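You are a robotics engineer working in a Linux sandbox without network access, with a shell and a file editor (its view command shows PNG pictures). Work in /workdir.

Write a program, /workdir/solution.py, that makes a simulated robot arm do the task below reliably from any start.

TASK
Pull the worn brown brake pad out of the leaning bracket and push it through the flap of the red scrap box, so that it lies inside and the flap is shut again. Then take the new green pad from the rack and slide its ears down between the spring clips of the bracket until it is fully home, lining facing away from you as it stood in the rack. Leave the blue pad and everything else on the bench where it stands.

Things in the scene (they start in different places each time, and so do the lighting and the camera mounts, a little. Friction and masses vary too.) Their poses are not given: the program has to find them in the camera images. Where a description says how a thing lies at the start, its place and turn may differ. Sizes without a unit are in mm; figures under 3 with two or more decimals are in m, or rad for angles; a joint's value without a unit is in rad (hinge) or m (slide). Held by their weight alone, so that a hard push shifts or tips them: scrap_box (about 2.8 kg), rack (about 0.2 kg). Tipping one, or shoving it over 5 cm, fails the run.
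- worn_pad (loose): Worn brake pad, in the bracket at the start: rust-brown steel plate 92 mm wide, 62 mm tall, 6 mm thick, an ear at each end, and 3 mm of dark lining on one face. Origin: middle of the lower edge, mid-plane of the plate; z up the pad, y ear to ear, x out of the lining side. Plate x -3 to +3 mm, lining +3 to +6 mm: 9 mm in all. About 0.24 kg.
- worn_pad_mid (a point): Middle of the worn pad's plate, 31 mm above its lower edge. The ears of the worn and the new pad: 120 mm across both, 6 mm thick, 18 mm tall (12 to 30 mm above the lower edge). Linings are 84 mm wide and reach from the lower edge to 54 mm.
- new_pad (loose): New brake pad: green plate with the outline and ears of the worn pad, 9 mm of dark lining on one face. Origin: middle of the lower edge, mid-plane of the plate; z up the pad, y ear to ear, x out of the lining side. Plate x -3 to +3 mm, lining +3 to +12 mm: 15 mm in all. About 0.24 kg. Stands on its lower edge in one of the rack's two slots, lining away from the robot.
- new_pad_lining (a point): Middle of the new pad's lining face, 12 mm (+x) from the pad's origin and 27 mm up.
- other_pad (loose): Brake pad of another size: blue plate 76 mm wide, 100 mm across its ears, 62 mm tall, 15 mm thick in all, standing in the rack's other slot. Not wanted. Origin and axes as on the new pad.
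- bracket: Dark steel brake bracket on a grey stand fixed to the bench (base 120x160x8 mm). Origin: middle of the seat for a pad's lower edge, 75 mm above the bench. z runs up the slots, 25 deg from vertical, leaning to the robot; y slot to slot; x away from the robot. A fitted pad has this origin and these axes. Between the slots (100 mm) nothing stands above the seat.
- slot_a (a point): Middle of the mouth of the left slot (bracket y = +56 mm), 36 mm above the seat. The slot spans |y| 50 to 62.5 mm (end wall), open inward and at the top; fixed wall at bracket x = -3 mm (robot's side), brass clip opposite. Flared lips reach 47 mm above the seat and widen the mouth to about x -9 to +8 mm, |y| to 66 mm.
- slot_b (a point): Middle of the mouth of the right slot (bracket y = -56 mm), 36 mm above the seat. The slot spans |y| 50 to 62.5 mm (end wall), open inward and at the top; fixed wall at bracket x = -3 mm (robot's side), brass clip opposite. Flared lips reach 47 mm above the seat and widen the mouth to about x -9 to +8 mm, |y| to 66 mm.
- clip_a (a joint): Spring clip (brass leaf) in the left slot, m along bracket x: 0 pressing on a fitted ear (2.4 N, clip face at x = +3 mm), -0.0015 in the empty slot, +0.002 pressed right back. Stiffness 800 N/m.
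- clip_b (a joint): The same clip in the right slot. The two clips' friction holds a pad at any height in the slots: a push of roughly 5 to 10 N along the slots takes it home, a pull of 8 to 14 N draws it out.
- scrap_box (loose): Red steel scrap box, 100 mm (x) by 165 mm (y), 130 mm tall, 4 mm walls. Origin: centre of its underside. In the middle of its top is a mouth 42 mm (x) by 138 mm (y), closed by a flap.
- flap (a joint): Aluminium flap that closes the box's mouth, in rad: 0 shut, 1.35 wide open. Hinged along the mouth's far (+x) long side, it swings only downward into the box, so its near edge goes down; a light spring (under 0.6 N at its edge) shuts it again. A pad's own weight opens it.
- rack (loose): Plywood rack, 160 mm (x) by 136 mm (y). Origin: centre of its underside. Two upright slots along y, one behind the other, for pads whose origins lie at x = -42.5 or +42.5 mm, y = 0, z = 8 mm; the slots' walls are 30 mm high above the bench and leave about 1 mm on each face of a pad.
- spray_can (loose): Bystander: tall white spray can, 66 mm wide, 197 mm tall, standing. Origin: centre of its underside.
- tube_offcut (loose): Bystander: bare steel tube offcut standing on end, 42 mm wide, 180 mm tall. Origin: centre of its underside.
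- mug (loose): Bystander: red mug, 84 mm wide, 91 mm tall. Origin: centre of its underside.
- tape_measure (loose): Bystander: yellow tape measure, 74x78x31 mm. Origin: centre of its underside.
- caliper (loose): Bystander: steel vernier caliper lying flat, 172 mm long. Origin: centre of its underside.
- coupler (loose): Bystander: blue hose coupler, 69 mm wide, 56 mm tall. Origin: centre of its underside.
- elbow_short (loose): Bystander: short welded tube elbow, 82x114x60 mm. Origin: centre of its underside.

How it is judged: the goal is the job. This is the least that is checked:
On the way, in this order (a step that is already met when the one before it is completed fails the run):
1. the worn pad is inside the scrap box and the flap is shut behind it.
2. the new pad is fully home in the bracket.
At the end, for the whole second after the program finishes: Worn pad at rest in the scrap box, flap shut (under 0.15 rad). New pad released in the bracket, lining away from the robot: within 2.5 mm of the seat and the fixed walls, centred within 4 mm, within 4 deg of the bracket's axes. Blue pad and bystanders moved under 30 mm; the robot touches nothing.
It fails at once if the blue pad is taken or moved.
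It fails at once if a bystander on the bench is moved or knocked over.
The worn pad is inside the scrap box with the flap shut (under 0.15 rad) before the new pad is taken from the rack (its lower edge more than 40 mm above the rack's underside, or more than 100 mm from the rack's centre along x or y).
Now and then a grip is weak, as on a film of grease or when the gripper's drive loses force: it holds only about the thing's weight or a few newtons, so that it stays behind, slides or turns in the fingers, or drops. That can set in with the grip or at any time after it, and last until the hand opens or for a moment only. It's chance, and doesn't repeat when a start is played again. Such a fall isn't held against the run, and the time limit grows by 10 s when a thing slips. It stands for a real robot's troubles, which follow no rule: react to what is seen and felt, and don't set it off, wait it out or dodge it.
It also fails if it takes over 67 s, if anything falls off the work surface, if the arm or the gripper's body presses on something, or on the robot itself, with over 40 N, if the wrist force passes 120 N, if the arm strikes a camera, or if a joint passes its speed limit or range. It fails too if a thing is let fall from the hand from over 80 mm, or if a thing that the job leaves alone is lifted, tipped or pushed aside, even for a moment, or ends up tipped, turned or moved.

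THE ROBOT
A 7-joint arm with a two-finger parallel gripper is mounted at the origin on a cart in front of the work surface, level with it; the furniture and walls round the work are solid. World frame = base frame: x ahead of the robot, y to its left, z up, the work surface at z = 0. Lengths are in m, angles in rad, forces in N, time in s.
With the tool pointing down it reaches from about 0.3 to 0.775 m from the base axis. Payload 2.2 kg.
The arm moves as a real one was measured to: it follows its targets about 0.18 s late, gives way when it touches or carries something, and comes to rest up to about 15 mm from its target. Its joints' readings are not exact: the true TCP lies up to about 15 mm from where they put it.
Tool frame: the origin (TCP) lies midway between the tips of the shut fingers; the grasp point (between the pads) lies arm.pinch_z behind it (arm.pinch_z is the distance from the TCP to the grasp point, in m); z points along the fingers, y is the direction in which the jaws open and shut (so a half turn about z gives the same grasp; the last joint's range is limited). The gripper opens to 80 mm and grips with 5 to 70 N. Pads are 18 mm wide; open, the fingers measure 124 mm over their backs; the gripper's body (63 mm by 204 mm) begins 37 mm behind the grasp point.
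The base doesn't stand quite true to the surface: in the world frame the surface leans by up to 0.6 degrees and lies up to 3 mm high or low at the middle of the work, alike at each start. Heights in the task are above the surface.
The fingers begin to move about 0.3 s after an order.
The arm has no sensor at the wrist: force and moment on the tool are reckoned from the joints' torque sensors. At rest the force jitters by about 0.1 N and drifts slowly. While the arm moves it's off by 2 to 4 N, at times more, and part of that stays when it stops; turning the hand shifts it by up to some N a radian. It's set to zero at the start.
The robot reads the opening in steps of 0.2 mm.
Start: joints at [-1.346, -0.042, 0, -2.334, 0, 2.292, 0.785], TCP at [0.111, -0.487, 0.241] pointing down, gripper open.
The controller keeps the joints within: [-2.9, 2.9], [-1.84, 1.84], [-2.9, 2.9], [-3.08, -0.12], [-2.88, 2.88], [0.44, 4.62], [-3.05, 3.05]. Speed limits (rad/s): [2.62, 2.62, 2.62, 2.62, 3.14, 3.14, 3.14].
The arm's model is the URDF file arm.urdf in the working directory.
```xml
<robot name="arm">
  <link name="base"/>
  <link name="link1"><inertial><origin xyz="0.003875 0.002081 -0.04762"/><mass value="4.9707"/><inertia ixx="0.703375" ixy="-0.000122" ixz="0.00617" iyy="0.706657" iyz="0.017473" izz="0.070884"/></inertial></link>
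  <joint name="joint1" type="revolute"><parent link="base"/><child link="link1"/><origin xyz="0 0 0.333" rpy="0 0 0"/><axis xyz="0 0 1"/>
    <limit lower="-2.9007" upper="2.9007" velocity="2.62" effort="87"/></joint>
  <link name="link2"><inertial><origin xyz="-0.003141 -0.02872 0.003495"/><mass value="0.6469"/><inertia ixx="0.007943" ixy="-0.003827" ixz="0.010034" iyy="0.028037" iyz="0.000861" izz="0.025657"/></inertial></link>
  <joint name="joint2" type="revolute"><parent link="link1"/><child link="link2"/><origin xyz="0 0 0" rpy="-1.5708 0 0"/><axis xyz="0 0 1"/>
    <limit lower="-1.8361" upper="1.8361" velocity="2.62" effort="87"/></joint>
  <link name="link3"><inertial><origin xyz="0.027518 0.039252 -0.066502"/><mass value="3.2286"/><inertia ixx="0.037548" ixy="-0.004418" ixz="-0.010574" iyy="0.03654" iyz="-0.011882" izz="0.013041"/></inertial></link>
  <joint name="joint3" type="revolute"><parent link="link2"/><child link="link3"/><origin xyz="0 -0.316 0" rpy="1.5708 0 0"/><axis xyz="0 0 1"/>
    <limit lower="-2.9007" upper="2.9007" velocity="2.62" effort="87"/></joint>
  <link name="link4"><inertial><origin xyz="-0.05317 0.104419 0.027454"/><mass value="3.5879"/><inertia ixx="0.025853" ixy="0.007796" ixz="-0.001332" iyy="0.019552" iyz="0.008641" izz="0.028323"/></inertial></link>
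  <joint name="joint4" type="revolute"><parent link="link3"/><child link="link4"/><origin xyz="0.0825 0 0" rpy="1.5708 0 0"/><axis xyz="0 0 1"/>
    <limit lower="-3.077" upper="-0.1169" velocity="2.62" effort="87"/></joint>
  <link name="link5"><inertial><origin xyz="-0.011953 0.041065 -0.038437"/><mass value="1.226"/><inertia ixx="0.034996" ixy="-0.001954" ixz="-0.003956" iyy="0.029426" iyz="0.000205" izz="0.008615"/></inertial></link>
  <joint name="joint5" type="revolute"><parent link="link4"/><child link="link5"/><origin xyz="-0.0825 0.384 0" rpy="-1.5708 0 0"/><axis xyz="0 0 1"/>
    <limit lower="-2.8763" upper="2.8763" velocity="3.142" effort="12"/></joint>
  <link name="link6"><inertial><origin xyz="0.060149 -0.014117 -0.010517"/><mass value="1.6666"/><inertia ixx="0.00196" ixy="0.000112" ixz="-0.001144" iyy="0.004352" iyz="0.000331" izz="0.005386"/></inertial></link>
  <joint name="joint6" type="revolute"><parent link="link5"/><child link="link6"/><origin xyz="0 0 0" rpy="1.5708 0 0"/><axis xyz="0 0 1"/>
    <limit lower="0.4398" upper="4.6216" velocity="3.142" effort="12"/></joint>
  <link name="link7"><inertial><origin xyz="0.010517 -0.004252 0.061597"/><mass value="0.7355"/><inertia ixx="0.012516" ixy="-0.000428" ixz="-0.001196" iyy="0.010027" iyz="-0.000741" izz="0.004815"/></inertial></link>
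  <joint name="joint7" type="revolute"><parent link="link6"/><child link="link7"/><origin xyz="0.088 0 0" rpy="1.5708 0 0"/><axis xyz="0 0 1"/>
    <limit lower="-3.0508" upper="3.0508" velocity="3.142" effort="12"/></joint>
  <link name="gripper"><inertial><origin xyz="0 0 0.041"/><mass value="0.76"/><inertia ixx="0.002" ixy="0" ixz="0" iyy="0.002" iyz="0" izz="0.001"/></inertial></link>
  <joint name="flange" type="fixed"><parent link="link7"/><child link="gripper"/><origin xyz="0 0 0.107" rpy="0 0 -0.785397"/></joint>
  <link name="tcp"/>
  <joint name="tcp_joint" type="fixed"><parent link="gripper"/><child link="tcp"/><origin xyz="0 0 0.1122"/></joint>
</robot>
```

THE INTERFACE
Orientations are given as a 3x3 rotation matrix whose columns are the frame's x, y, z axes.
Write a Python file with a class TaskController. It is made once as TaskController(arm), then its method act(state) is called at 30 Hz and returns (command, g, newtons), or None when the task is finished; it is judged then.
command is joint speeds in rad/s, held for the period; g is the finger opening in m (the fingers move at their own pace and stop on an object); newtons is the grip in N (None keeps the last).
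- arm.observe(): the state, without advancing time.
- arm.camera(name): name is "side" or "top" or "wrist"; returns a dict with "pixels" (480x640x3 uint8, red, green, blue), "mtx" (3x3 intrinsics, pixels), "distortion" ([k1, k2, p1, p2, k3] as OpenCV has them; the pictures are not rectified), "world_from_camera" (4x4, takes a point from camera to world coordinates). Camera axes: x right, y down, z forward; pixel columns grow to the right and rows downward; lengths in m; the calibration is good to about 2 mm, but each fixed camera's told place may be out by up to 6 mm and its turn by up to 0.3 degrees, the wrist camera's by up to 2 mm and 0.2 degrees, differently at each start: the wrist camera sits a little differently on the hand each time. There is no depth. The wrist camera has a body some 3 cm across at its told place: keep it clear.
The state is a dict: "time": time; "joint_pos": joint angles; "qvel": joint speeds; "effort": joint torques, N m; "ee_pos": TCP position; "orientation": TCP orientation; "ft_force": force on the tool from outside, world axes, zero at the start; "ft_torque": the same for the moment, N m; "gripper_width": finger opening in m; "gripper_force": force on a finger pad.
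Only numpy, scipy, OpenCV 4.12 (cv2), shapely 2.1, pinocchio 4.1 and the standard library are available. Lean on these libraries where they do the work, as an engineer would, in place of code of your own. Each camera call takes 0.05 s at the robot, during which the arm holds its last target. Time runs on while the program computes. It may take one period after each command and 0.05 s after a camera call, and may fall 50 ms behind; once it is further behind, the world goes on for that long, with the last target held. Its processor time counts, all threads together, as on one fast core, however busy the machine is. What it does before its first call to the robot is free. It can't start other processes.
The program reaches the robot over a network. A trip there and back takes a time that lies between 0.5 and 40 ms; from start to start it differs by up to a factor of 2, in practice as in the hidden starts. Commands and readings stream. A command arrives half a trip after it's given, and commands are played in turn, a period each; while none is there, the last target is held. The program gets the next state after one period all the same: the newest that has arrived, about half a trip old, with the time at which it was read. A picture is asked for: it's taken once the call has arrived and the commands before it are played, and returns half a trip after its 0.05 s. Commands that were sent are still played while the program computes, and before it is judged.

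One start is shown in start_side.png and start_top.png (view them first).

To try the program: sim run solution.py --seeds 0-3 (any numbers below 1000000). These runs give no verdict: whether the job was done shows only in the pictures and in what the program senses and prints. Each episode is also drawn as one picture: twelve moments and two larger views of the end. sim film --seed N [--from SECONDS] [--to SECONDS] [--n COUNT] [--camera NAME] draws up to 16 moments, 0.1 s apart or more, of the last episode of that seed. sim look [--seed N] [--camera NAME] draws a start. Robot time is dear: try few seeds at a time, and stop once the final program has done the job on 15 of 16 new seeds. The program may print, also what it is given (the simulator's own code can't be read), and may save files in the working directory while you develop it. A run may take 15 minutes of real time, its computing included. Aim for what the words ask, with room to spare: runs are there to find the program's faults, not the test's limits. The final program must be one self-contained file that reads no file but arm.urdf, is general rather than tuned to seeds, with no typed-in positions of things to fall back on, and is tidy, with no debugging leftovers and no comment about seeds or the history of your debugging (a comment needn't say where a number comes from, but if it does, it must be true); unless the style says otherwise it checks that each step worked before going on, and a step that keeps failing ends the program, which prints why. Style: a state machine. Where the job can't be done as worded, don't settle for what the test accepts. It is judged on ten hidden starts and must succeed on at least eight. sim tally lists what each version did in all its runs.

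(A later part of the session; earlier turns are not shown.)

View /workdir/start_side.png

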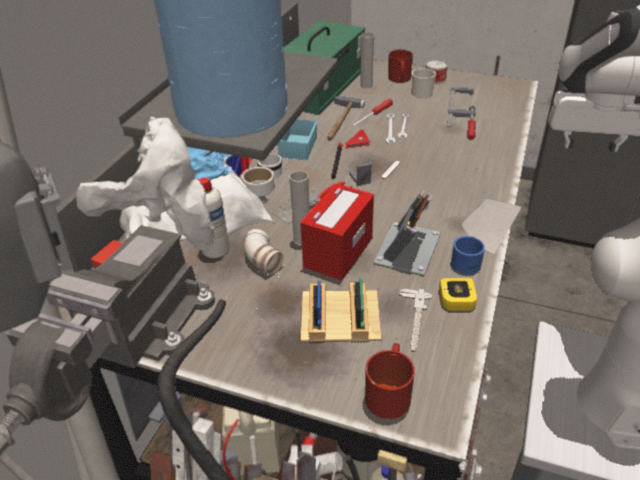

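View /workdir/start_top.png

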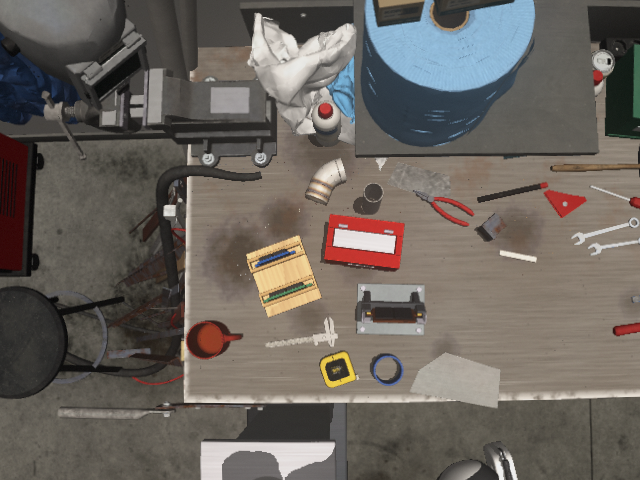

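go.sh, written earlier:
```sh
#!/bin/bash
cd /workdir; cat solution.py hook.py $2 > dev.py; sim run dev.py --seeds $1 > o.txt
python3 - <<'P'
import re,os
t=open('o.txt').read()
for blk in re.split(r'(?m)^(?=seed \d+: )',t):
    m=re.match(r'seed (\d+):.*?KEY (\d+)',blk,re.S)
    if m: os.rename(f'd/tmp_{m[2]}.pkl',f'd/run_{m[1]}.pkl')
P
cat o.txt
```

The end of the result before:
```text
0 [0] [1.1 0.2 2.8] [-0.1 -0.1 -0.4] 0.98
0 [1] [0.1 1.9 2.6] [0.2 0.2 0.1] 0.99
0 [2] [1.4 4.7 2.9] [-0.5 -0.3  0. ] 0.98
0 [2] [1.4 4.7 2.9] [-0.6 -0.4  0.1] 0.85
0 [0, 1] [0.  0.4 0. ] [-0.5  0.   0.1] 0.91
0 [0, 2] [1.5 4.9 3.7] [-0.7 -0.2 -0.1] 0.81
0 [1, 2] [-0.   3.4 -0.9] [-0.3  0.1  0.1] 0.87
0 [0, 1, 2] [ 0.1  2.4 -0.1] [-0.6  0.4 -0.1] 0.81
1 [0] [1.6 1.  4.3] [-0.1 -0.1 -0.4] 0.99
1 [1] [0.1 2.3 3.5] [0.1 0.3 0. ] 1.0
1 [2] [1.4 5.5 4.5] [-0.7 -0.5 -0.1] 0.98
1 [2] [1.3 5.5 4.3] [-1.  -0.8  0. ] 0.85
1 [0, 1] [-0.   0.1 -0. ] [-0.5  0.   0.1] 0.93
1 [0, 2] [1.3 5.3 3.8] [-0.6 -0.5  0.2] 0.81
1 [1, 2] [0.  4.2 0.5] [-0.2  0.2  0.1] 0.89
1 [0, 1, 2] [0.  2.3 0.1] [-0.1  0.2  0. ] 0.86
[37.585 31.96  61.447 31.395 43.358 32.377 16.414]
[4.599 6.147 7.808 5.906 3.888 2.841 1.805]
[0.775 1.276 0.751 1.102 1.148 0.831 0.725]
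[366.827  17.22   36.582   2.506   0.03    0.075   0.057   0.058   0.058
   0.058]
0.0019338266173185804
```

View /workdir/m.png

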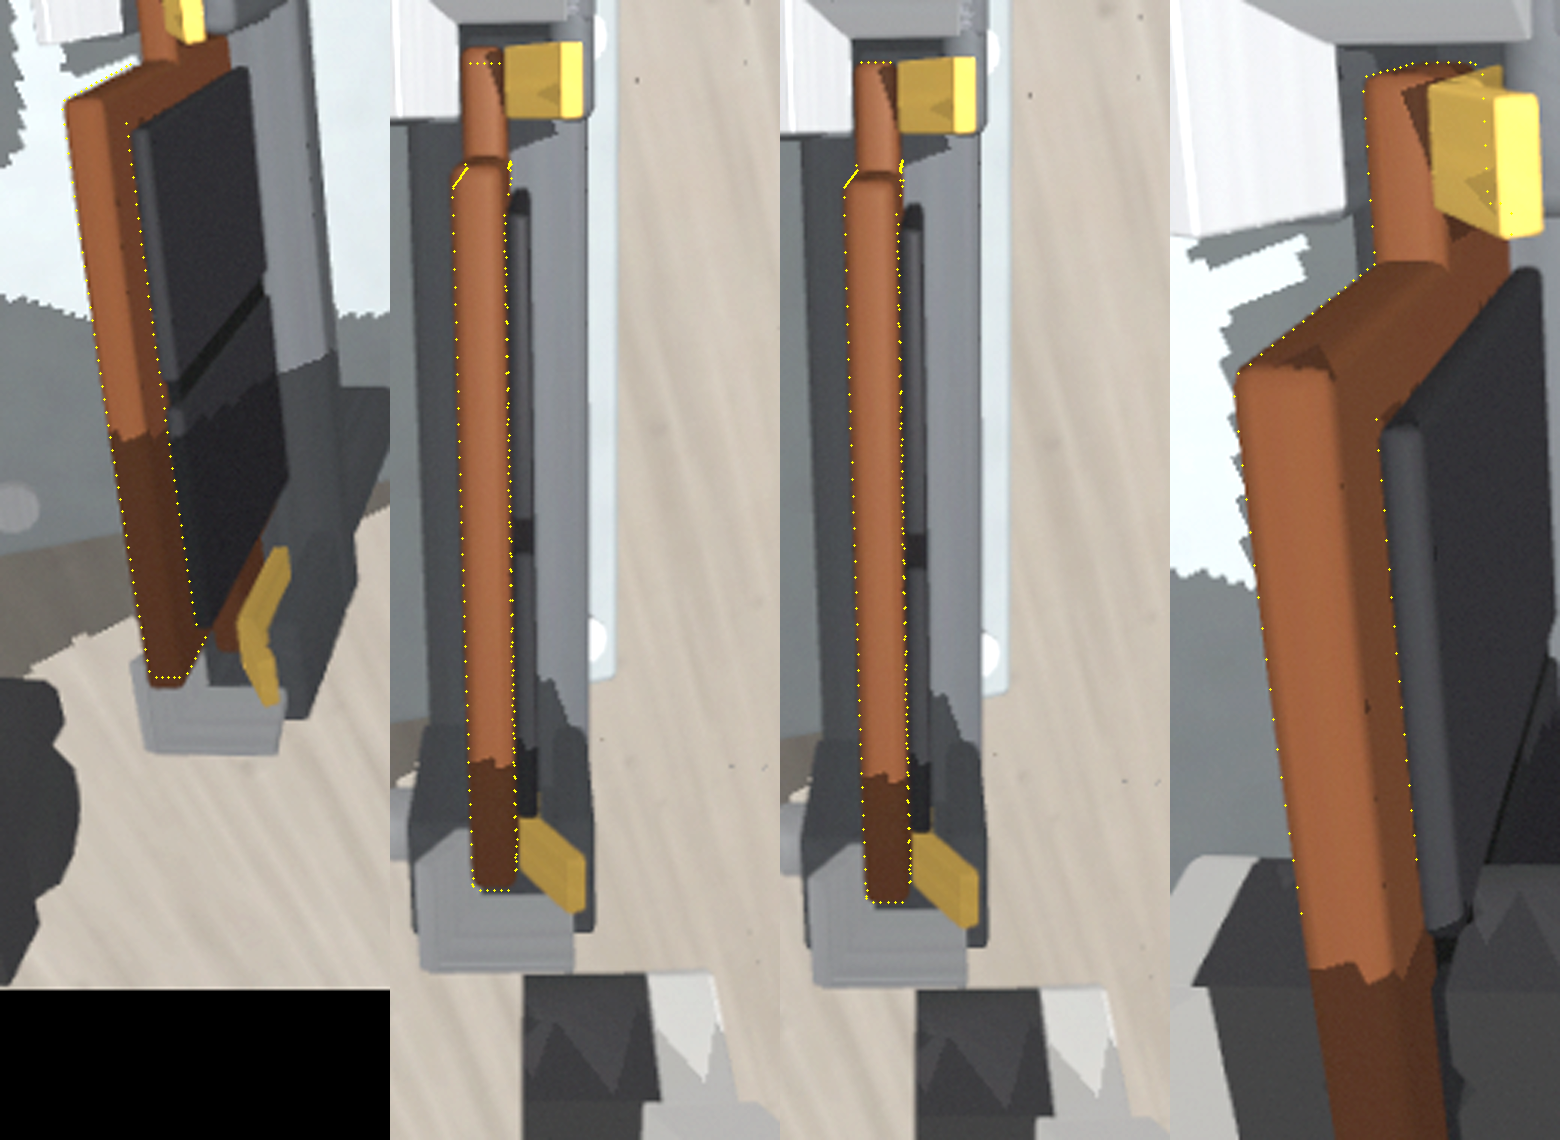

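```bash
cd /workdir; python3 - <<'E'
exec(open('ed.py').read())
rep("np.diag([40, 35, 70, 20, 35, 27, 15.])","np.diag([38, 32, 60, 30, 42, 31, 16.])")
rep("np.array([330.] * 3 + [14.] * 3)","np.array([370.] * 3 + [17.] * 3)")
rep("np.array([.7, 1.1, .8, .9, 1., .65, .65])","np.array([.75, 1.2, .75, 1.05, 1.1, .8, .7])")
rep("    LAG, KP, KD, KI = .12, 1.3, .04, 1.2\n","""    LAG, KP, KD, KI = .12, 1.3, .04, 1.2
    AM,FF,C,DL=.85,1,1.3,2.8
""")
rep("error = .8 * self.path[0] + .2 * self.path[1] - q_measured","li=int(self.DL);error = self.path[-1-li]*(1-self.DL+li)+self.path[-2-li]*(self.DL-li) - q_measured")
rep("deque([q.copy()] * 4, maxlen=4)\n        self.speed","deque([q.copy()] * 7, maxlen=7)\n        self.speed")
rep("self.FRICTION * np.tanh((speed + stiff * 1.3 * error)","self.FF*self.FRICTION * np.tanh((speed + stiff * self.C * error)")
rep("+ .85 * self.kin","+ self.AM * self.kin")
open('sv.py','w').write(s)
E
cat > t11.py <<'E'
from sv import *
import collections
k=Kinematics();P=np.load('armp.npy')
src=open('t3.py').read();exec(src[src.index('class Sim'):src.index('hand=')].replace('k.jac(','k.jacobian(').replace('+np.eye(7)*p[26]','+np.eye(7)*p[26]'))
hand=Grasp(1,0,0,0).on(NEW)[:3,:3]
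names='LAG KP KD KI AM FF C DL'.split();x0=np.array([.11,.8,.04,1.5,.9,.9,1.3,2.8])
def trial(x,delay,seed):
    rng=np.random.default_rng(seed);B=pose(rot('z',-.3)@rot('y',-LEAN),(.5,-.4,.075));G=shift(.62,.05,0)
    q=k.posture(B@pose(hand,(.05,0,.2)));S=Sim(q,delay,rng);sv=Servo(k,q);sv.__dict__.update(zip(names,x));rest=q;ends=[];mid=[];H=[q]*4
    for T in[B@pose(hand,(.05,0,.16)),B@pose(hand,(0,0,.08)),B@pose(hand,(.003,.003,.08)),B@pose(hand,(0,0,.04)),B@pose(hand,(0,0,.15)),G@pose(hand,(0,0,.27)),G@pose(hand,(0,0,.22)),G@pose(hand,(0,0,.09)),G@pose(hand,(0,0,.04))]:
        A=k.fk(q);w=pin.log3(T[:3,:3]@A[:3,:3].T);d=norm(T[:3,3]-A[:3,3]);n=int(max(.4,2.9*d**.5)/DT)
        for i in range(1,n+12):
            u=ease(i/n);q=k.ik(pose(pin.exp3(w*u)@A[:3,:3],A[:3,3]+u*(T[:3,3]-A[:3,3])),q,rest,2);H.append(q)
            S.step(sv.step(q,S.q,np.zeros(3),True,True));e=k.jacobian(q)@(H[-3]-S.q)
            if d<.15:mid.append(norm(e[:3]-T[:3,2]*(e[:3]@T[:3,2]))+(i>n)*abs(e[:3]@T[:3,2]))
        ends.append([norm(e[:3])*1e3,np.degrees(norm(e[3:])),norm(k.jacobian(q)@S.v)*1e3])
    return np.r_[np.mean(ends,0),max(mid)*1e3]
def f(x): return (np.array([trial(x0*np.exp(x),d,i) for i,d in enumerate((.055,.07,.085))])@[1.5,2,.08,.5]).mean()
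rng=np.random.default_rng(0);m=np.zeros(8);sg=np.full(8,.35);sg[[0,4,5,7]]=.12
from multiprocessing import Pool
with Pool(4) as p:
  for it in range(10):
    X=m+sg*rng.normal(size=(32,8));c=np.array(p.map(f,X));b=X[np.argsort(c)[:8]];m=b.mean(0);sg=.5*sg+.6*b.std(0)
    print(c.min().round(2),(x0*np.exp(m)).round(3))
for x in(x0*np.exp(m),[.12,1.3,.04,1.2,.85,1,1.3,2.8]):print(np.round([trial(x,d,i+5) for i,d in enumerate((.04,.07,.1))],1))
E
time OMP_NUM_THREADS=1 python3 t11.py
```

```text
3.52 [0.107 0.825 0.046 1.67  0.855 0.967 1.502 3.236]
3.09 [0.104 0.883 0.048 1.294 0.845 1.009 1.678 3.273]
3.01 [0.1   1.115 0.049 1.17  0.876 1.083 1.66  3.258]
2.71 [0.098 1.161 0.055 1.14  0.875 1.105 1.541 3.259]
2.46 [0.093 1.349 0.065 1.238 0.91  1.088 1.397 3.345]
2.55 [0.093 1.259 0.064 1.112 0.888 1.107 1.718 3.385]
2.5 [0.093 1.346 0.065 0.954 0.874 1.103 2.158 3.29 ]
2.44 [0.09  1.339 0.072 0.965 0.902 1.097 2.005 3.294]
2.55 [0.092 1.308 0.07  1.084 0.86  1.116 2.168 3.398]
2.43 [0.092 1.236 0.069 1.078 0.855 1.165 2.765 3.322]
[[ 0.7  0.1  0.1  2.2]
 [ 0.5  0.1  0.1  1.8]
 [ 0.8  0.2 40.5  5. ]]
[[ 0.8  0.1  0.1  3.4]
 [ 0.9  0.1  2.   3.3]
 [ 1.6  0.1 26.2  8.9]]

real	0m40.201s
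user	2m34.456s
sys	0m0.144s
```

```bash
cd /workdir; python3 - <<'E'
exec(open('ed.py').read())
rep("np.diag([40, 35, 70, 20, 35, 27, 15.])","np.diag([38, 32, 60, 30, 42, 31, 16.])")
rep("np.array([330.] * 3 + [14.] * 3)","np.array([370.] * 3 + [17.] * 3)")
rep("np.array([.7, 1.1, .8, .9, 1., .65, .65])","np.array([.8, 1.25, .8, 1.1, 1.15, .85, .7])")
rep(".12, 1.3, .04, 1.2",".095, 1.1, .065, 1.1")
rep(".8 * self.path[0] + .2 * self.path[1] - q_measured",".3 * self.path[0] + .7 * self.path[1] - q_measured")
rep("deque([q.copy()] * 4, maxlen=4)","deque([q.copy()] * 5, maxlen=5)")
rep("stiff * 1.3 * error","stiff * 2 * error")
rep("max(.3, 2.3 * norm(offset) ** .5, 1.2 * norm(turn) ** .5, 1.3 * norm(turn)) / pace","max(.35, 2.8 * norm(offset) ** .5, 1.3 * norm(turn) ** .5, 1.3 * norm(turn))")
rep("def move(self, *poses, pace=1.)","def move(self, *poses)")
rep("(v[:, 4:-6] - v[:, 6:-4]).clip(0) *","abs(v[:, 4:-6] - v[:, 6:-4]) *")
sub("def fit(shape","def flap_is_shut",'''def fit(shape, view, guess, doubt, fixtures=(), search=0):
    """Fit a part's pose to its outline in a picture. Returns (pose, share of the outline that agrees).

    doubt: of the guess, along (mm) and about (degrees) the part's axes. fixtures: blocks in the part's
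    frame that may hide it. search: how many pixels round the guess to look first.
    """
    sigma = np.r_[np.array(doubt[:3]) * 1e-3, np.radians(doubt[3:])]
    member, level = shape.colour(view.rgb), view.rgb.astype(np.float32) @ shape.contrast
    start, to_origin = guess @ shape.centre, inv(shape.centre)
    x = np.zeros(6)                          # the correction, in units of sigma
    for reach in (0,) * (search > 0) + (16, 11, 7, 5, 3, 3):
        frame = start @ twist(x * sigma)
        P, uv, normal = shape.outline(view, frame @ to_origin, fixtures)
        if len(P) < 15:
            return guess, 0.
        J = pixel_jacobian(view, frame, P) * sigma
        if reach == 0:                       # slide the whole outline over the picture
            steps = np.mgrid[-search:search + 1:3, -search:search + 1:3].reshape(2, -1).T[:, None]
            blurred = cv2.GaussianBlur(member, (0, 0), 2)
            score = sample(blurred, steps + (uv - 4 * normal)[::2]) - sample(blurred, steps + (uv + 4 * normal)[::2])
            x = solve(np.einsum("nij,nik->jk", J, J) / len(P) + np.eye(6), J.mean(0).T @ steps[score.mean(1).argmax(), 0])
            continue
        J = np.einsum("ni,nij->nj", normal, J)
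        offset, found = edge_offsets(member, level, uv, normal, reach)
        step = np.zeros(6)
        for _ in range(4):
            weighted = J.T * (found / (1 + ((offset - J @ step) / (.3 * reach)) ** 2) / 4)
            step = solve(weighted @ J + np.eye(6), weighted @ offset - x)
        x += step
    return start @ twist(x * sigma) @ to_origin, float((found & (abs(offset - J @ step) < 2)).mean())


''')
rep("(-.001 - .012 * np.sin(pitch), 0","(-.002 - .012 * np.sin(pitch), 0")
rep("self.opening = JAWS_OPEN\n        self.held","self.opening, self.squeeze = JAWS_OPEN, GRIP_FORCE\n        self.held")
rep("(command, self.opening, GRIP_FORCE)","(command, self.opening, self.squeeze)")
sub("    def close_on(","    def find_fallen",'''    def close_on(self, pad, where, fixtures):
        """Shut the fingers on a pad that stands at the given pose. Returns whether they hold it."""
        self.opening, self.squeeze = 0., GRIP_FORCE
        yield from self.wait(.4, stiff=False)
        widths = deque(maxlen=4)
        for _ in range(round(1.2 / DT)):
            widths.append(self.state["gripper_width"])
            if len(widths) == 4 and np.ptp(widths) < .0003 and widths[-1] < pad.thickness + .003:
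                break
            yield self.tick(stiff=False)
        self.servo.rebase(np.array(self.state["joint_pos"]))
        if abs(self.state["gripper_width"] - pad.thickness) > .002:
            self.say(f"the fingers stopped at {self.state['gripper_width'] * 1e3:.1f} mm, not on the {pad.name}")
            return False
        # The jaws have squared the pad up between them: only its place within its own plane is open.
        G = inv(where) @ self.hand
        side = np.sign(G[0, 1])
        grasp = Grasp(side, np.arctan2(G[1, 2], -G[2, 2]), G[1, 3], G[2, 3])
        guess = self.hand @ inv(grasp.on(pad))
        seen, agreement = fit(pad, self.look(), guess, (1.2, 2.5, 1.5, 1.5, .25, .25), fixtures, search=15)
        self.held, self.in_hand = pad, inv(self.hand) @ (seen if agreement > .6 else guess)
        return True

    def let_go(self, opening=JAWS_OPEN):
        self.opening, self.held = opening, None
        yield from self.wait(.35, stiff=False)
        for _ in range(round(.6 / DT)):
            if self.state["gripper_width"] > opening - .001:
                break
            yield self.tick(stiff=False)

    def check_grip(self, fixtures=()):
        """Update the held pad's pose in the fingers. Returns how far it slid (mm), or None if it is gone."""
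        if not self.holding():
            return None
        pad, view = self.held, self.look()
        before = inv(self.hand) @ self.hand @ self.hand @ self.in_hand
        before = view.T @ inv(self.camera_mount) @ self.in_hand
        seen, agreement = fit(pad, view, before, (.1, 2, 2, 2, .05, .05), fixtures)
        if agreement < .8:
            guesses = (before @ pad.centre @ pose(rot("x", turn), (0, 0, slide)) @ inv(pad.centre)
                       for slide, turn in ((-.008, 0), (-.018, 0), (.012, 0), (0, .25), (0, -.25)))
            fits = [fit(pad, view, guess, (.1, 6, 8, 10, .05, .05), fixtures) for guess in guesses]
            seen, agreement = max(fits + [(seen, agreement + .1)], key=lambda f: f[1])
        ears = [(0, -.06, .012), (0, .06, .012)]
        slid = norm(apply(seen, ears) - apply(before, ears), axis=1).max() * 1e3
        if slid > SLIP_MM:
            self.say(f"the {pad.name} has slid {slid:.0f} mm in the fingers")
            self.in_hand = self.in_hand @ inv(before) @ seen
        return slid

    # ---- looking and planning

    def look(self, screens=()):
        return View(self.arm.camera("wrist"), placed(self.hand, fingers(self.state["gripper_width"])) + list(screens))

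    def sight(self, pad, where, grasp, fixtures, aside, doubt):
        """Locate a standing pad from some way off, and a little to one side of its plate."""
        R = (grasp if grasp.side * grasp.roll > -.26 else grasp._replace(roll=0.)).on(pad)[:3, :3]
        camera = pose(R) @ self.camera_mount
        T = where @ pose(R, (aside, 0, .05) - .2 * camera[:3, 2] - camera[:3, 3])
        while clearance(T, self.cylinders, self.solids) < CLEARANCE + .015:
            T = shift(z=.01) @ T
        if norm(T[:3, 3] - self.goal[:3, 3]) < .16 and T[:3, 0] @ self.goal[:3, 0] > .8:
            yield from self.move(self.level_with(self.goal, T, where), T)
        else:
            yield from self.travel(T, where @ shift(z=.025) @ grasp.on(pad))
        yield from self.settle(.003)
        seen, agreement = fit(pad, self.look(), where, doubt, fixtures, search=66)
        return seen if agreement > .6 else None

    @staticmethod
    def level_with(T, other, frame):
        """T raised along the frame's z axis, if need be, to the height of the other pose."""
        return pose(p=frame[:3, 2] * max((other[:3, 3] - T[:3, 3]) @ frame[:3, 2], 0)) @ T

    def hover(self, pad, where, grasp, fixtures):
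        """Bring the open fingers just over a pad and locate it from there, where the joints' errors cancel."""
        T = where @ shift(z=HOVER - grasp.height) @ grasp.on(pad)
        yield from self.move(self.level_with(T, self.goal, where), T)
        yield from self.settle(.002)
        seen, agreement = fit(pad, self.look(), where, (3, 4, 3, 1, 1, 1.2), fixtures, search=30)
        return seen if agreement > .6 else None

    def choose_grasp(self, pad, sides, heights, places):
        """The plainest grasp that keeps the hand clear and within reach with the pad at each of the places."""
        best, best_score = None, -np.inf
        for cost, grasp in grasp_options(easy_roll(self.bracket), sides, heights):
            if CLEARANCE * 1e3 - cost <= best_score:
                break
            G = grasp.on(pad)
            if clearance(G, [], PLATE) < .005:
                continue
            room = min(clearance(T @ G, self.cylinders, self.solids) for T in places)
            score = min(room, CLEARANCE) * 1e3 - cost
            if score > best_score and room > .002 and all(self.kin.posture(T @ G) is not None for T in places):
                best, best_score = grasp, score
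        if best is None:
            raise Failure(f"there is no room for the hand at the {pad.name}")
        return best

    def take(self, pad, where, grasp, fixtures):
        """From hovering, bring the fingers down over a pad and shut them. Returns whether they hold it."""
        way = HOVER - grasp.height
        yield from self.move(where @ shift(z=way - .006) @ grasp.on(pad))
        made = yield from self.stroke(-where[:3, 2], way - .006, .07, 2)
        if made > way - .010:
            yield from self.settle(.0015)
            if (yield from self.close_on(pad, where, fixtures)):
                return True
        yield from self.back_off(where)
        return False

    def back_off(self, where):
        """Open the fingers and draw them off a pad along its z axis."""
        yield from self.let_go()
        yield from self.move(pose(p=.045 * where[:3, 2]) @ self.goal)

    # ---- states

    def survey(self):
        top = View(self.arm.camera("top"))
        self.camera_mount = inv(self.hand) @ self.look().T
        self.box, self.bracket, self.new_at = find_box(top), find_bracket(top), find_new_pad(top)
        self.cylinders = find_bystanders(top)
        self.solids = placed(self.box, BOX.painted) + placed(self.bracket, [block(-14, 20, -72, 72, -70, 47)])
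        in_slots = [self.bracket, self.bracket @ shift(z=.045)]
        self.new_grasp = self.choose_grasp(NEW, (1, -1), (.033, .039, .045), [self.new_at] + in_slots)
        side = self.new_grasp.side
        self.worn_grasp = self.choose_grasp(WORN, (side, -side), (.047,), in_slots)
        G = shift(z=-self.worn_grasp.height - POST_DEPTH) @ self.worn_grasp.on(WORN)
        self.post_pitch = max(np.radians([0, 6, 12]),
                              key=lambda a: min(clearance(box_drop(self.box, a) @ G, self.cylinders, []), CLEARANCE))
        yield self.tick()
        return self.learn_seat

    def learn_seat(self):
        """Note where the worn pad sits, with the hand posed as it will be to fit the new one."""
        seen = yield from self.sight(WORN, self.bracket, self.new_grasp, SLOTS, .07, (10, 10, 8, 1, 1, 4))
        if seen is not None:
            self.seat_from_afar = seen
            seen = yield from self.hover(NEW_SEAT_PLACEHOLDER, seen, self.new_grasp, SLOTS)
        if seen is None:
            return self.learn_seat
        self.bracket = self.worn_at = seen
        return self.pull_worn

    def pull_worn(self):
        if self.worn_grasp[:3] != self.new_grasp[:3]:
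            seen = yield from self.hover(WORN, self.worn_at, self.worn_grasp, SLOTS)
            if seen is None:
                return self.sight_worn
            self.worn_at = seen
        if not (yield from self.take(WORN, self.worn_at, self.worn_grasp, SLOTS)):
            return self.sight_worn
        axis = self.bracket[:3, 2]
        yield from self.stroke(axis, .007, .04, 22)
        slid = self.check_grip(SLOTS)
        if slid is None or slid > SLIP_MM:
            yield from self.back_off(self.bracket)
            return self.sight_worn
        yield from self.stroke(axis, .041, .06, 22)
        if self.check_grip() is None:
            yield from self.back_off(self.bracket)
            return self.sight_worn
        return self.post_worn

    def sight_worn(self):
        """Find the worn pad again after a failed pull; it may have been left higher in the slots."""
        seen = yield from self.sight(WORN, self.worn_at, self.worn_grasp, SLOTS, .07, (3, 4, 15, 5, 3, 1))
        if seen is not None:
            seen = yield from self.hover(WORN, seen, self.worn_grasp, SLOTS)
        if seen is None:
            return self.find_fallen
        self.worn_at = seen
        return self.pull_worn

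    def post_worn(self):
        """Push the worn pad through the flap until the fingertips are just in the mouth, and let go."""
        def hand_at(height):
            """The pad upright and centred in the mouth, the TCP at the given height over the box's top."""
            G = inv(self.in_hand)
            return box_drop(self.box, self.post_pitch) @ shift(-G[0, 3], 0, height - G[2, 3]) @ G

        yield from self.travel(hand_at(.09), hand_at(.04))
        yield from self.settle(.003)
        if self.check_grip() is None:
            return self.find_fallen
        pad = placed(self.hand @ self.in_hand, [block(-4, 7, -62, 62, -2, 63)])
        seen, agreement = fit(BOX, self.look(pad), self.box, (10, 10, 8, 1, 1, 4), search=66)
        if agreement < .55:
            return self.post_worn
        self.box = seen
        start = inv(self.in_hand)[2, 3] + .012
        yield from self.move(hand_at(start))
        yield from self.settle(.002)
        axis = box_drop(self.box, self.post_pitch)[:3, 2]
        yield from self.stroke(-axis, start + POST_DEPTH, .06, 1)
        fall = (inv(self.box) @ self.hand @ self.in_hand)[2, 3] - BOX_FLOOR
        if self.holding() and fall > .077:
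            self.say("the worn pad is held up in the mouth")
            yield from self.stroke(axis, start, .06, 3)
            return self.post_worn
        self.say(f"letting go {fall * 1e3:.0f} mm above the box's floor")
        # There is little room in the mouth: open only a crack, and shut the fingers again to draw them out.
        self.squeeze = 10
        yield from self.let_go(WORN.thickness + .003)
        yield from self.wait(.2, stiff=False)
        self.opening = .002
        yield from self.wait(.5, stiff=False)
        if self.state["gripper_width"] > .006:
            self.held, self.squeeze = WORN, GRIP_FORCE
        made = yield from self.stroke(axis, .025, .07, 3)
        if made < .02:
            raise Failure("the fingers are caught in the box's mouth")
        yield from self.move(hand_at(.1))
        if self.holding():
            return self.post_worn
        self.opening, self.squeeze = JAWS_OPEN, GRIP_FORCE
        return self.check_box

    def check_box(self):
        yield from self.settle(.003)
        if flap_is_shut(self.look(), self.box):
            return self.lift_new
        yield from self.wait(.4)
        return self.check_box

    def lift_new(self):
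        seen = yield from self.sight(NEW, self.new_at, self.new_grasp, RACK_SLOT, -.06, (10, 10, 8, 1, 1.5, 4))
        if seen is not None:
            seen = yield from self.hover(NEW, seen, self.new_grasp, RACK_SLOT)
        if seen is None:
            return self.lift_new
        self.new_at = seen
        if not (yield from self.take(NEW, seen, self.new_grasp, RACK_SLOT)):
            return self.lift_new
        made = yield from self.stroke(UP, .012, .04, 4)
        slid = self.check_grip(RACK_SLOT)
        if slid is None or slid > SLIP_MM:
            yield from self.stroke(-UP, max(made - (slid or 0) * 1e-3, .001), .04, 2)
            yield from self.back_off(seen)
            return self.lift_new
        yield from self.stroke(UP, .025, .07, 4)
        return self.insert_new

    def insert_new(self):
        """Line the ears up over the slots' lips and push the pad down until it stops."""
        def hand_at(height):
            return self.bracket @ shift(z=height) @ inv(self.in_hand)

        start, axis = .043, self.bracket[:3, 2]
        if norm(self.goal[:3, 3] - hand_at(start)[:3, 3]) > .05:
            yield from self.travel(hand_at(start + .015), hand_at(.025))
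        for _ in range(3):
            yield from self.move(hand_at(start))
            yield from self.settle()
            slid = self.check_grip()
            if slid is None:
                return self.find_fallen
            if slid <= SLIP_MM:
                break
        yield from self.stroke(-axis, start + .012, .035, 14)
        self.check_grip(SLOTS)
        self.new_at = self.hand @ self.in_hand
        height = gap(self.bracket, self.new_at)[0][2] * 1e-3
        if height > .014:
            self.say(f"the new pad stopped {height * 1e3:.0f} mm above the seat")
            yield from self.stroke(axis, max(start - height, .003), .05, 22)
            return self.insert_new
        yield from self.bed_in()
        return self.check_seat

    def bed_in(self):
        """Keep pushing while the grip eases, so that the pad can turn flat on its seat; then let go."""
        push = -18 * self.bracket[:3, 2]
        self.squeeze = 18
        yield from self.wait(.9, force=push, stiff=False)
        self.servo.rebase(np.array(self.state["joint_pos"]))
        yield from self.wait(.2, stiff=False)
        self.squeeze = GRIP_FORCE
        yield from self.back_off(self.bracket)

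    def check_seat(self):
        """Compare the new pad's pose with where the worn one sat, seen from the same place."""
        seen = yield from self.hover(NEW, self.bracket, self.new_grasp, SLOTS)
        if seen is not None: self.say(f"near {gap(self.bracket @ shift(z=.04), seen @ shift(z=.04))}")
        far = yield from self.sight(NEW, self.seat_from_afar, self.new_grasp, SLOTS, .07, (3, 3, 8, 2, 2, 1))
        if far is not None: self.say(f"far {gap(self.seat_from_afar @ shift(z=.04), far @ shift(z=.04))}")
        return None

''')
rep("NEW_SEAT_PLACEHOLDER","WORN")
rep("        before = inv(self.hand) @ self.hand @ self.hand @ self.in_hand\n","")
rep("MAX_TRIES = 4 ","""HOVER = .078            # height of the TCP over a pad's lower edge for the close look
POST_DEPTH = .008       # how far the fingertips enter the box's mouth
SLIP_MM = 3.5           # a held pad whose ears move more than this has slipped
MAX_TRIES = 4 """)
save()
E
sed -i 's/def fit(shape,views,guess/def fit(shape,view,guess/; s/T,a=_fit(shape,views,guess,doubt,fixtures,search)/T,a=_fit(shape,view,guess,doubt,fixtures,search);views=[view]/' hook.py
OMP_NUM_THREADS=1 python3 t8.py | cut -c1-150; ./go.sh 0-1
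```

```text
seed 0: ran (39.27 s, 0.85 s of it while the program computed)
  peaks (forces smoothed over 0.04 s; joint_speed as a share of its limit): {'wrist_N': 31.26, 'joint_speed': 0.56}
  printed:
    [  0.0 s] survey
          Grasp(side=1, roll=np.float64(0.0), along=0.012, height=0.033)
          Grasp(side=1, roll=np.float64(0.0), along=0.0, height=0.047)
    [  1.0 s] learn_seat
          fit 4.8 worn pad n=1 a=0.98 [  1.7 -14.1   5.9] [-0.3 -0.3  0.5]
          fit 6.1 worn pad n=1 a=0.98 [0.5 2.7 0.2] [-0.1 -0.1  0.4]
    [  6.1 s] pull_worn
          fit 7.0 worn pad n=1 a=0.98 [-0.3 -0.2 -0.7] [ 0.1 -0.2 -0.1]
          fit 9.0 worn pad n=1 a=0.94 [ 0.2  0.7 -0.7] [-0.1  0.  -0. ]
          fit 9.4 worn pad n=1 a=0.94 [-0.   0.1  0.1] [0.1 0.  0. ]
          fit 10.3 worn pad n=1 a=0.74 [-0.  -0.2 -0.3] [-0.3  0.   0. ]
          fit 10.3 worn pad n=1 a=0.74 [-0.  -0.3  7.7] [-0.3  0.   0. ]
          fit 10.3 worn pad n=1 a=0.74 [-0.  -0.3 17.6] [-0.3  0.   0. ]
          fit 10.3 worn pad n=1 a=0.74 [ -0.   -0.2 -12.2] [-0.4  0.   0. ]
          fit 10.3 worn pad n=1 a=0.74 [-0.  -0.3 -0.2] [-14.6   0.    0. ]
          fit 10.3 worn pad n=1 a=0.75 [-0.  -0.2 -0.3] [14.  0.  0.]
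    [ 10.3 s] post_worn
          fit 13.3 worn pad n=1 a=0.74 [-0.  -0.3 -0.5] [-0.3  0.   0. ]
          fit 13.3 worn pad n=1 a=0.74 [-0.  -0.3  7.5] [-0.3  0.   0. ]
          fit 13.3 worn pad n=1 a=0.74 [-0.  -0.3 17.4] [-0.3  0.   0. ]
          fit 13.3 worn pad n=1 a=0.74 [ -0.   -0.3 -12.5] [-0.3  0.   0. ]
          fit 13.3 worn pad n=1 a=0.74 [-0.  -0.4 -0.5] [-14.6   0.    0. ]
          fit 13.3 worn pad n=1 a=0.74 [-0.  -0.2 -0.5] [14.  0.  0.]
          fit 13.3 scrap box n=1 a=0.99 [  0.9 -13.8   5.3] [-0.9  0.   1. ]
    [ 15.5 s] letting go 70 mm above the box's floor
    [ 18.0 s] check_box
    [ 18.2 s] lift_new
          fit 21.4 new pad n=1 a=1.00 [5.6 0.2 6.1] [ 0.6 -0.9  0.4]
          fit 22.9 new pad n=1 a=1.00 [-0.6 -2.3  0.3] [-0.3  0.2 -0.1]
          fit 25.1 new pad n=1 a=0.90 [ 0.4  0.5 -1.2] [0.7 0.2 0.1]
          fit 25.6 new pad n=1 a=0.90 [-0.  -0.  -0.2] [0.2 0.  0. ]
    [ 26.3 s] insert_new
          fit 31.1 new pad n=1 a=0.90 [-0.   0.6 -0.1] [1.1 0.  0. ]
          fit 33.3 new pad n=1 a=0.98 [-0.   0.9  2.3] [-0.2 -0.   0. ]
    [ 35.8 s] check_seat
          fit 36.6 new pad n=1 a=0.99 [ 0.2 -0.6  0.2] [-0.1  0.   0. ]
    [ 36.6 s] near (array([ 0.23, -0.54,  0.24]), array([-0.09,  0.01,  0.01]))
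          fit 37.9 new pad n=1 a=0.98 [-0.5 -1.  -0.4] [-0.5 -0.3  0.2]
    [ 37.9 s] far (array([-0.52, -0.94, -0.42]), array([-0.51, -0.28,  0.15]))
    [ 37.9 s] done: the worn pad is in the box and the new pad is home
    KEY 2353849689
seed 1: ran (37.95 s, 0.85 s of it while the program computed)
  peaks (forces smoothed over 0.04 s; joint_speed as a share of its limit): {'wrist_N': 28.46, 'joint_speed': 0.55}
  printed:
    [  0.0 s] survey
          Grasp(side=1, roll=np.float64(0.0), along=0.0, height=0.033)
          Grasp(side=1, roll=np.float64(0.0), along=0.0, height=0.047)
    [  1.0 s] learn_seat
          fit 5.0 worn pad n=1 a=0.98 [  5.2 -20.6   3. ] [-0.2 -0.2  0.4]
          fit 6.3 worn pad n=1 a=0.99 [-0.1  2.2 -0.4] [-0.4 -0.1  0.4]
    [  6.3 s] pull_worn
          fit 8.4 worn pad n=1 a=0.98 [-1.5  1.1  0.2] [-0.5 -0.   0. ]
          fit 8.7 worn pad n=1 a=0.98 [-0.   0.1  0.2] [-0.1 -0.   0. ]
          fit 9.7 worn pad n=1 a=0.89 [-0.  -0.2  0. ] [-0.2  0.   0. ]
    [  9.7 s] post_worn
          fit 12.9 worn pad n=1 a=0.93 [-0.  -0.2 -0.2] [-0.2  0.   0. ]
          fit 12.9 scrap box n=1 a=0.90 [  6.  -18.7   4.8] [-1.4  0.1  0.3]
    [ 15.0 s] letting go 72 mm above the box's floor
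    [ 17.5 s] check_box
    [ 17.7 s] lift_new
          fit 20.4 new pad n=1 a=0.84 [ 11.7 -10.4   6.5] [-0.6 -0.8  4.2]
          fit 22.0 new pad n=1 a=0.99 [-1.  -0.4 -1. ] [-0.5  0.2 -0.4]
          fit 24.2 new pad n=1 a=0.94 [-1.4  1.7  2.2] [-0.8 -0.1  0.1]
          fit 24.7 new pad n=1 a=0.93 [ 0.   0.1 -0. ] [ 0.1 -0.  -0. ]
    [ 25.4 s] insert_new
          fit 29.9 new pad n=1 a=0.94 [0.  0.2 0.1] [ 0.1 -0.  -0. ]
          fit 32.0 new pad n=1 a=0.94 [ 0.   0.  -0.1] [-0.6 -0.   0. ]
    [ 34.5 s] check_seat
          fit 35.2 new pad n=1 a=0.98 [ 0.2 -1.  -0.7] [ 0.1 -0.2 -0. ]
    [ 35.2 s] near (array([ 0.13, -1.04, -0.71]), array([ 0.11, -0.24, -0.01]))
          fit 36.6 new pad n=1 a=0.98 [-0.5 -1.5 -0.5] [-0.5 -0.5  0.1]
    [ 36.6 s] far (array([-0.61, -1.44, -0.49]), array([-0.51, -0.52,  0.14]))
    [ 36.6 s] done: the worn pad is in the box and the new pad is home
    KEY 2904486123
seed 0 drawn, picture: /workdir/pics/film_32_0.png
seed 1 drawn, picture: /workdir/pics/film_32_1.png
2 run
multiprocessing.pool.RemoteTraceback: 
"""
Traceback (most recent call last):
  File "/workdir/t8.py", line 27, in dry
    rec.append((abs(c.servo.speed/Servo.MAX_SPEED).max(),clearance(F,c.cylinders,c.solids()),min((q-c.kin.lo).min(),(c.kin.hi-q).min()),t,np.argmax(abs(c.servo.speed/Servo.MAX_SPEED))+1,
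                                                                                 ~~~~~~~~^^
TypeError: 'list' object is not callable
"""

The above exception was the direct cause of the following exception:

Traceback (most recent call last):
  File "/workdir/t8.py", line 35, in <module>
    for i,r in enumerate(Pool(4).map(dry,L)):print(i,r)
                         ~~~~~~~~~~~^^^^^^^
TypeError: 'list' object is not callable
```

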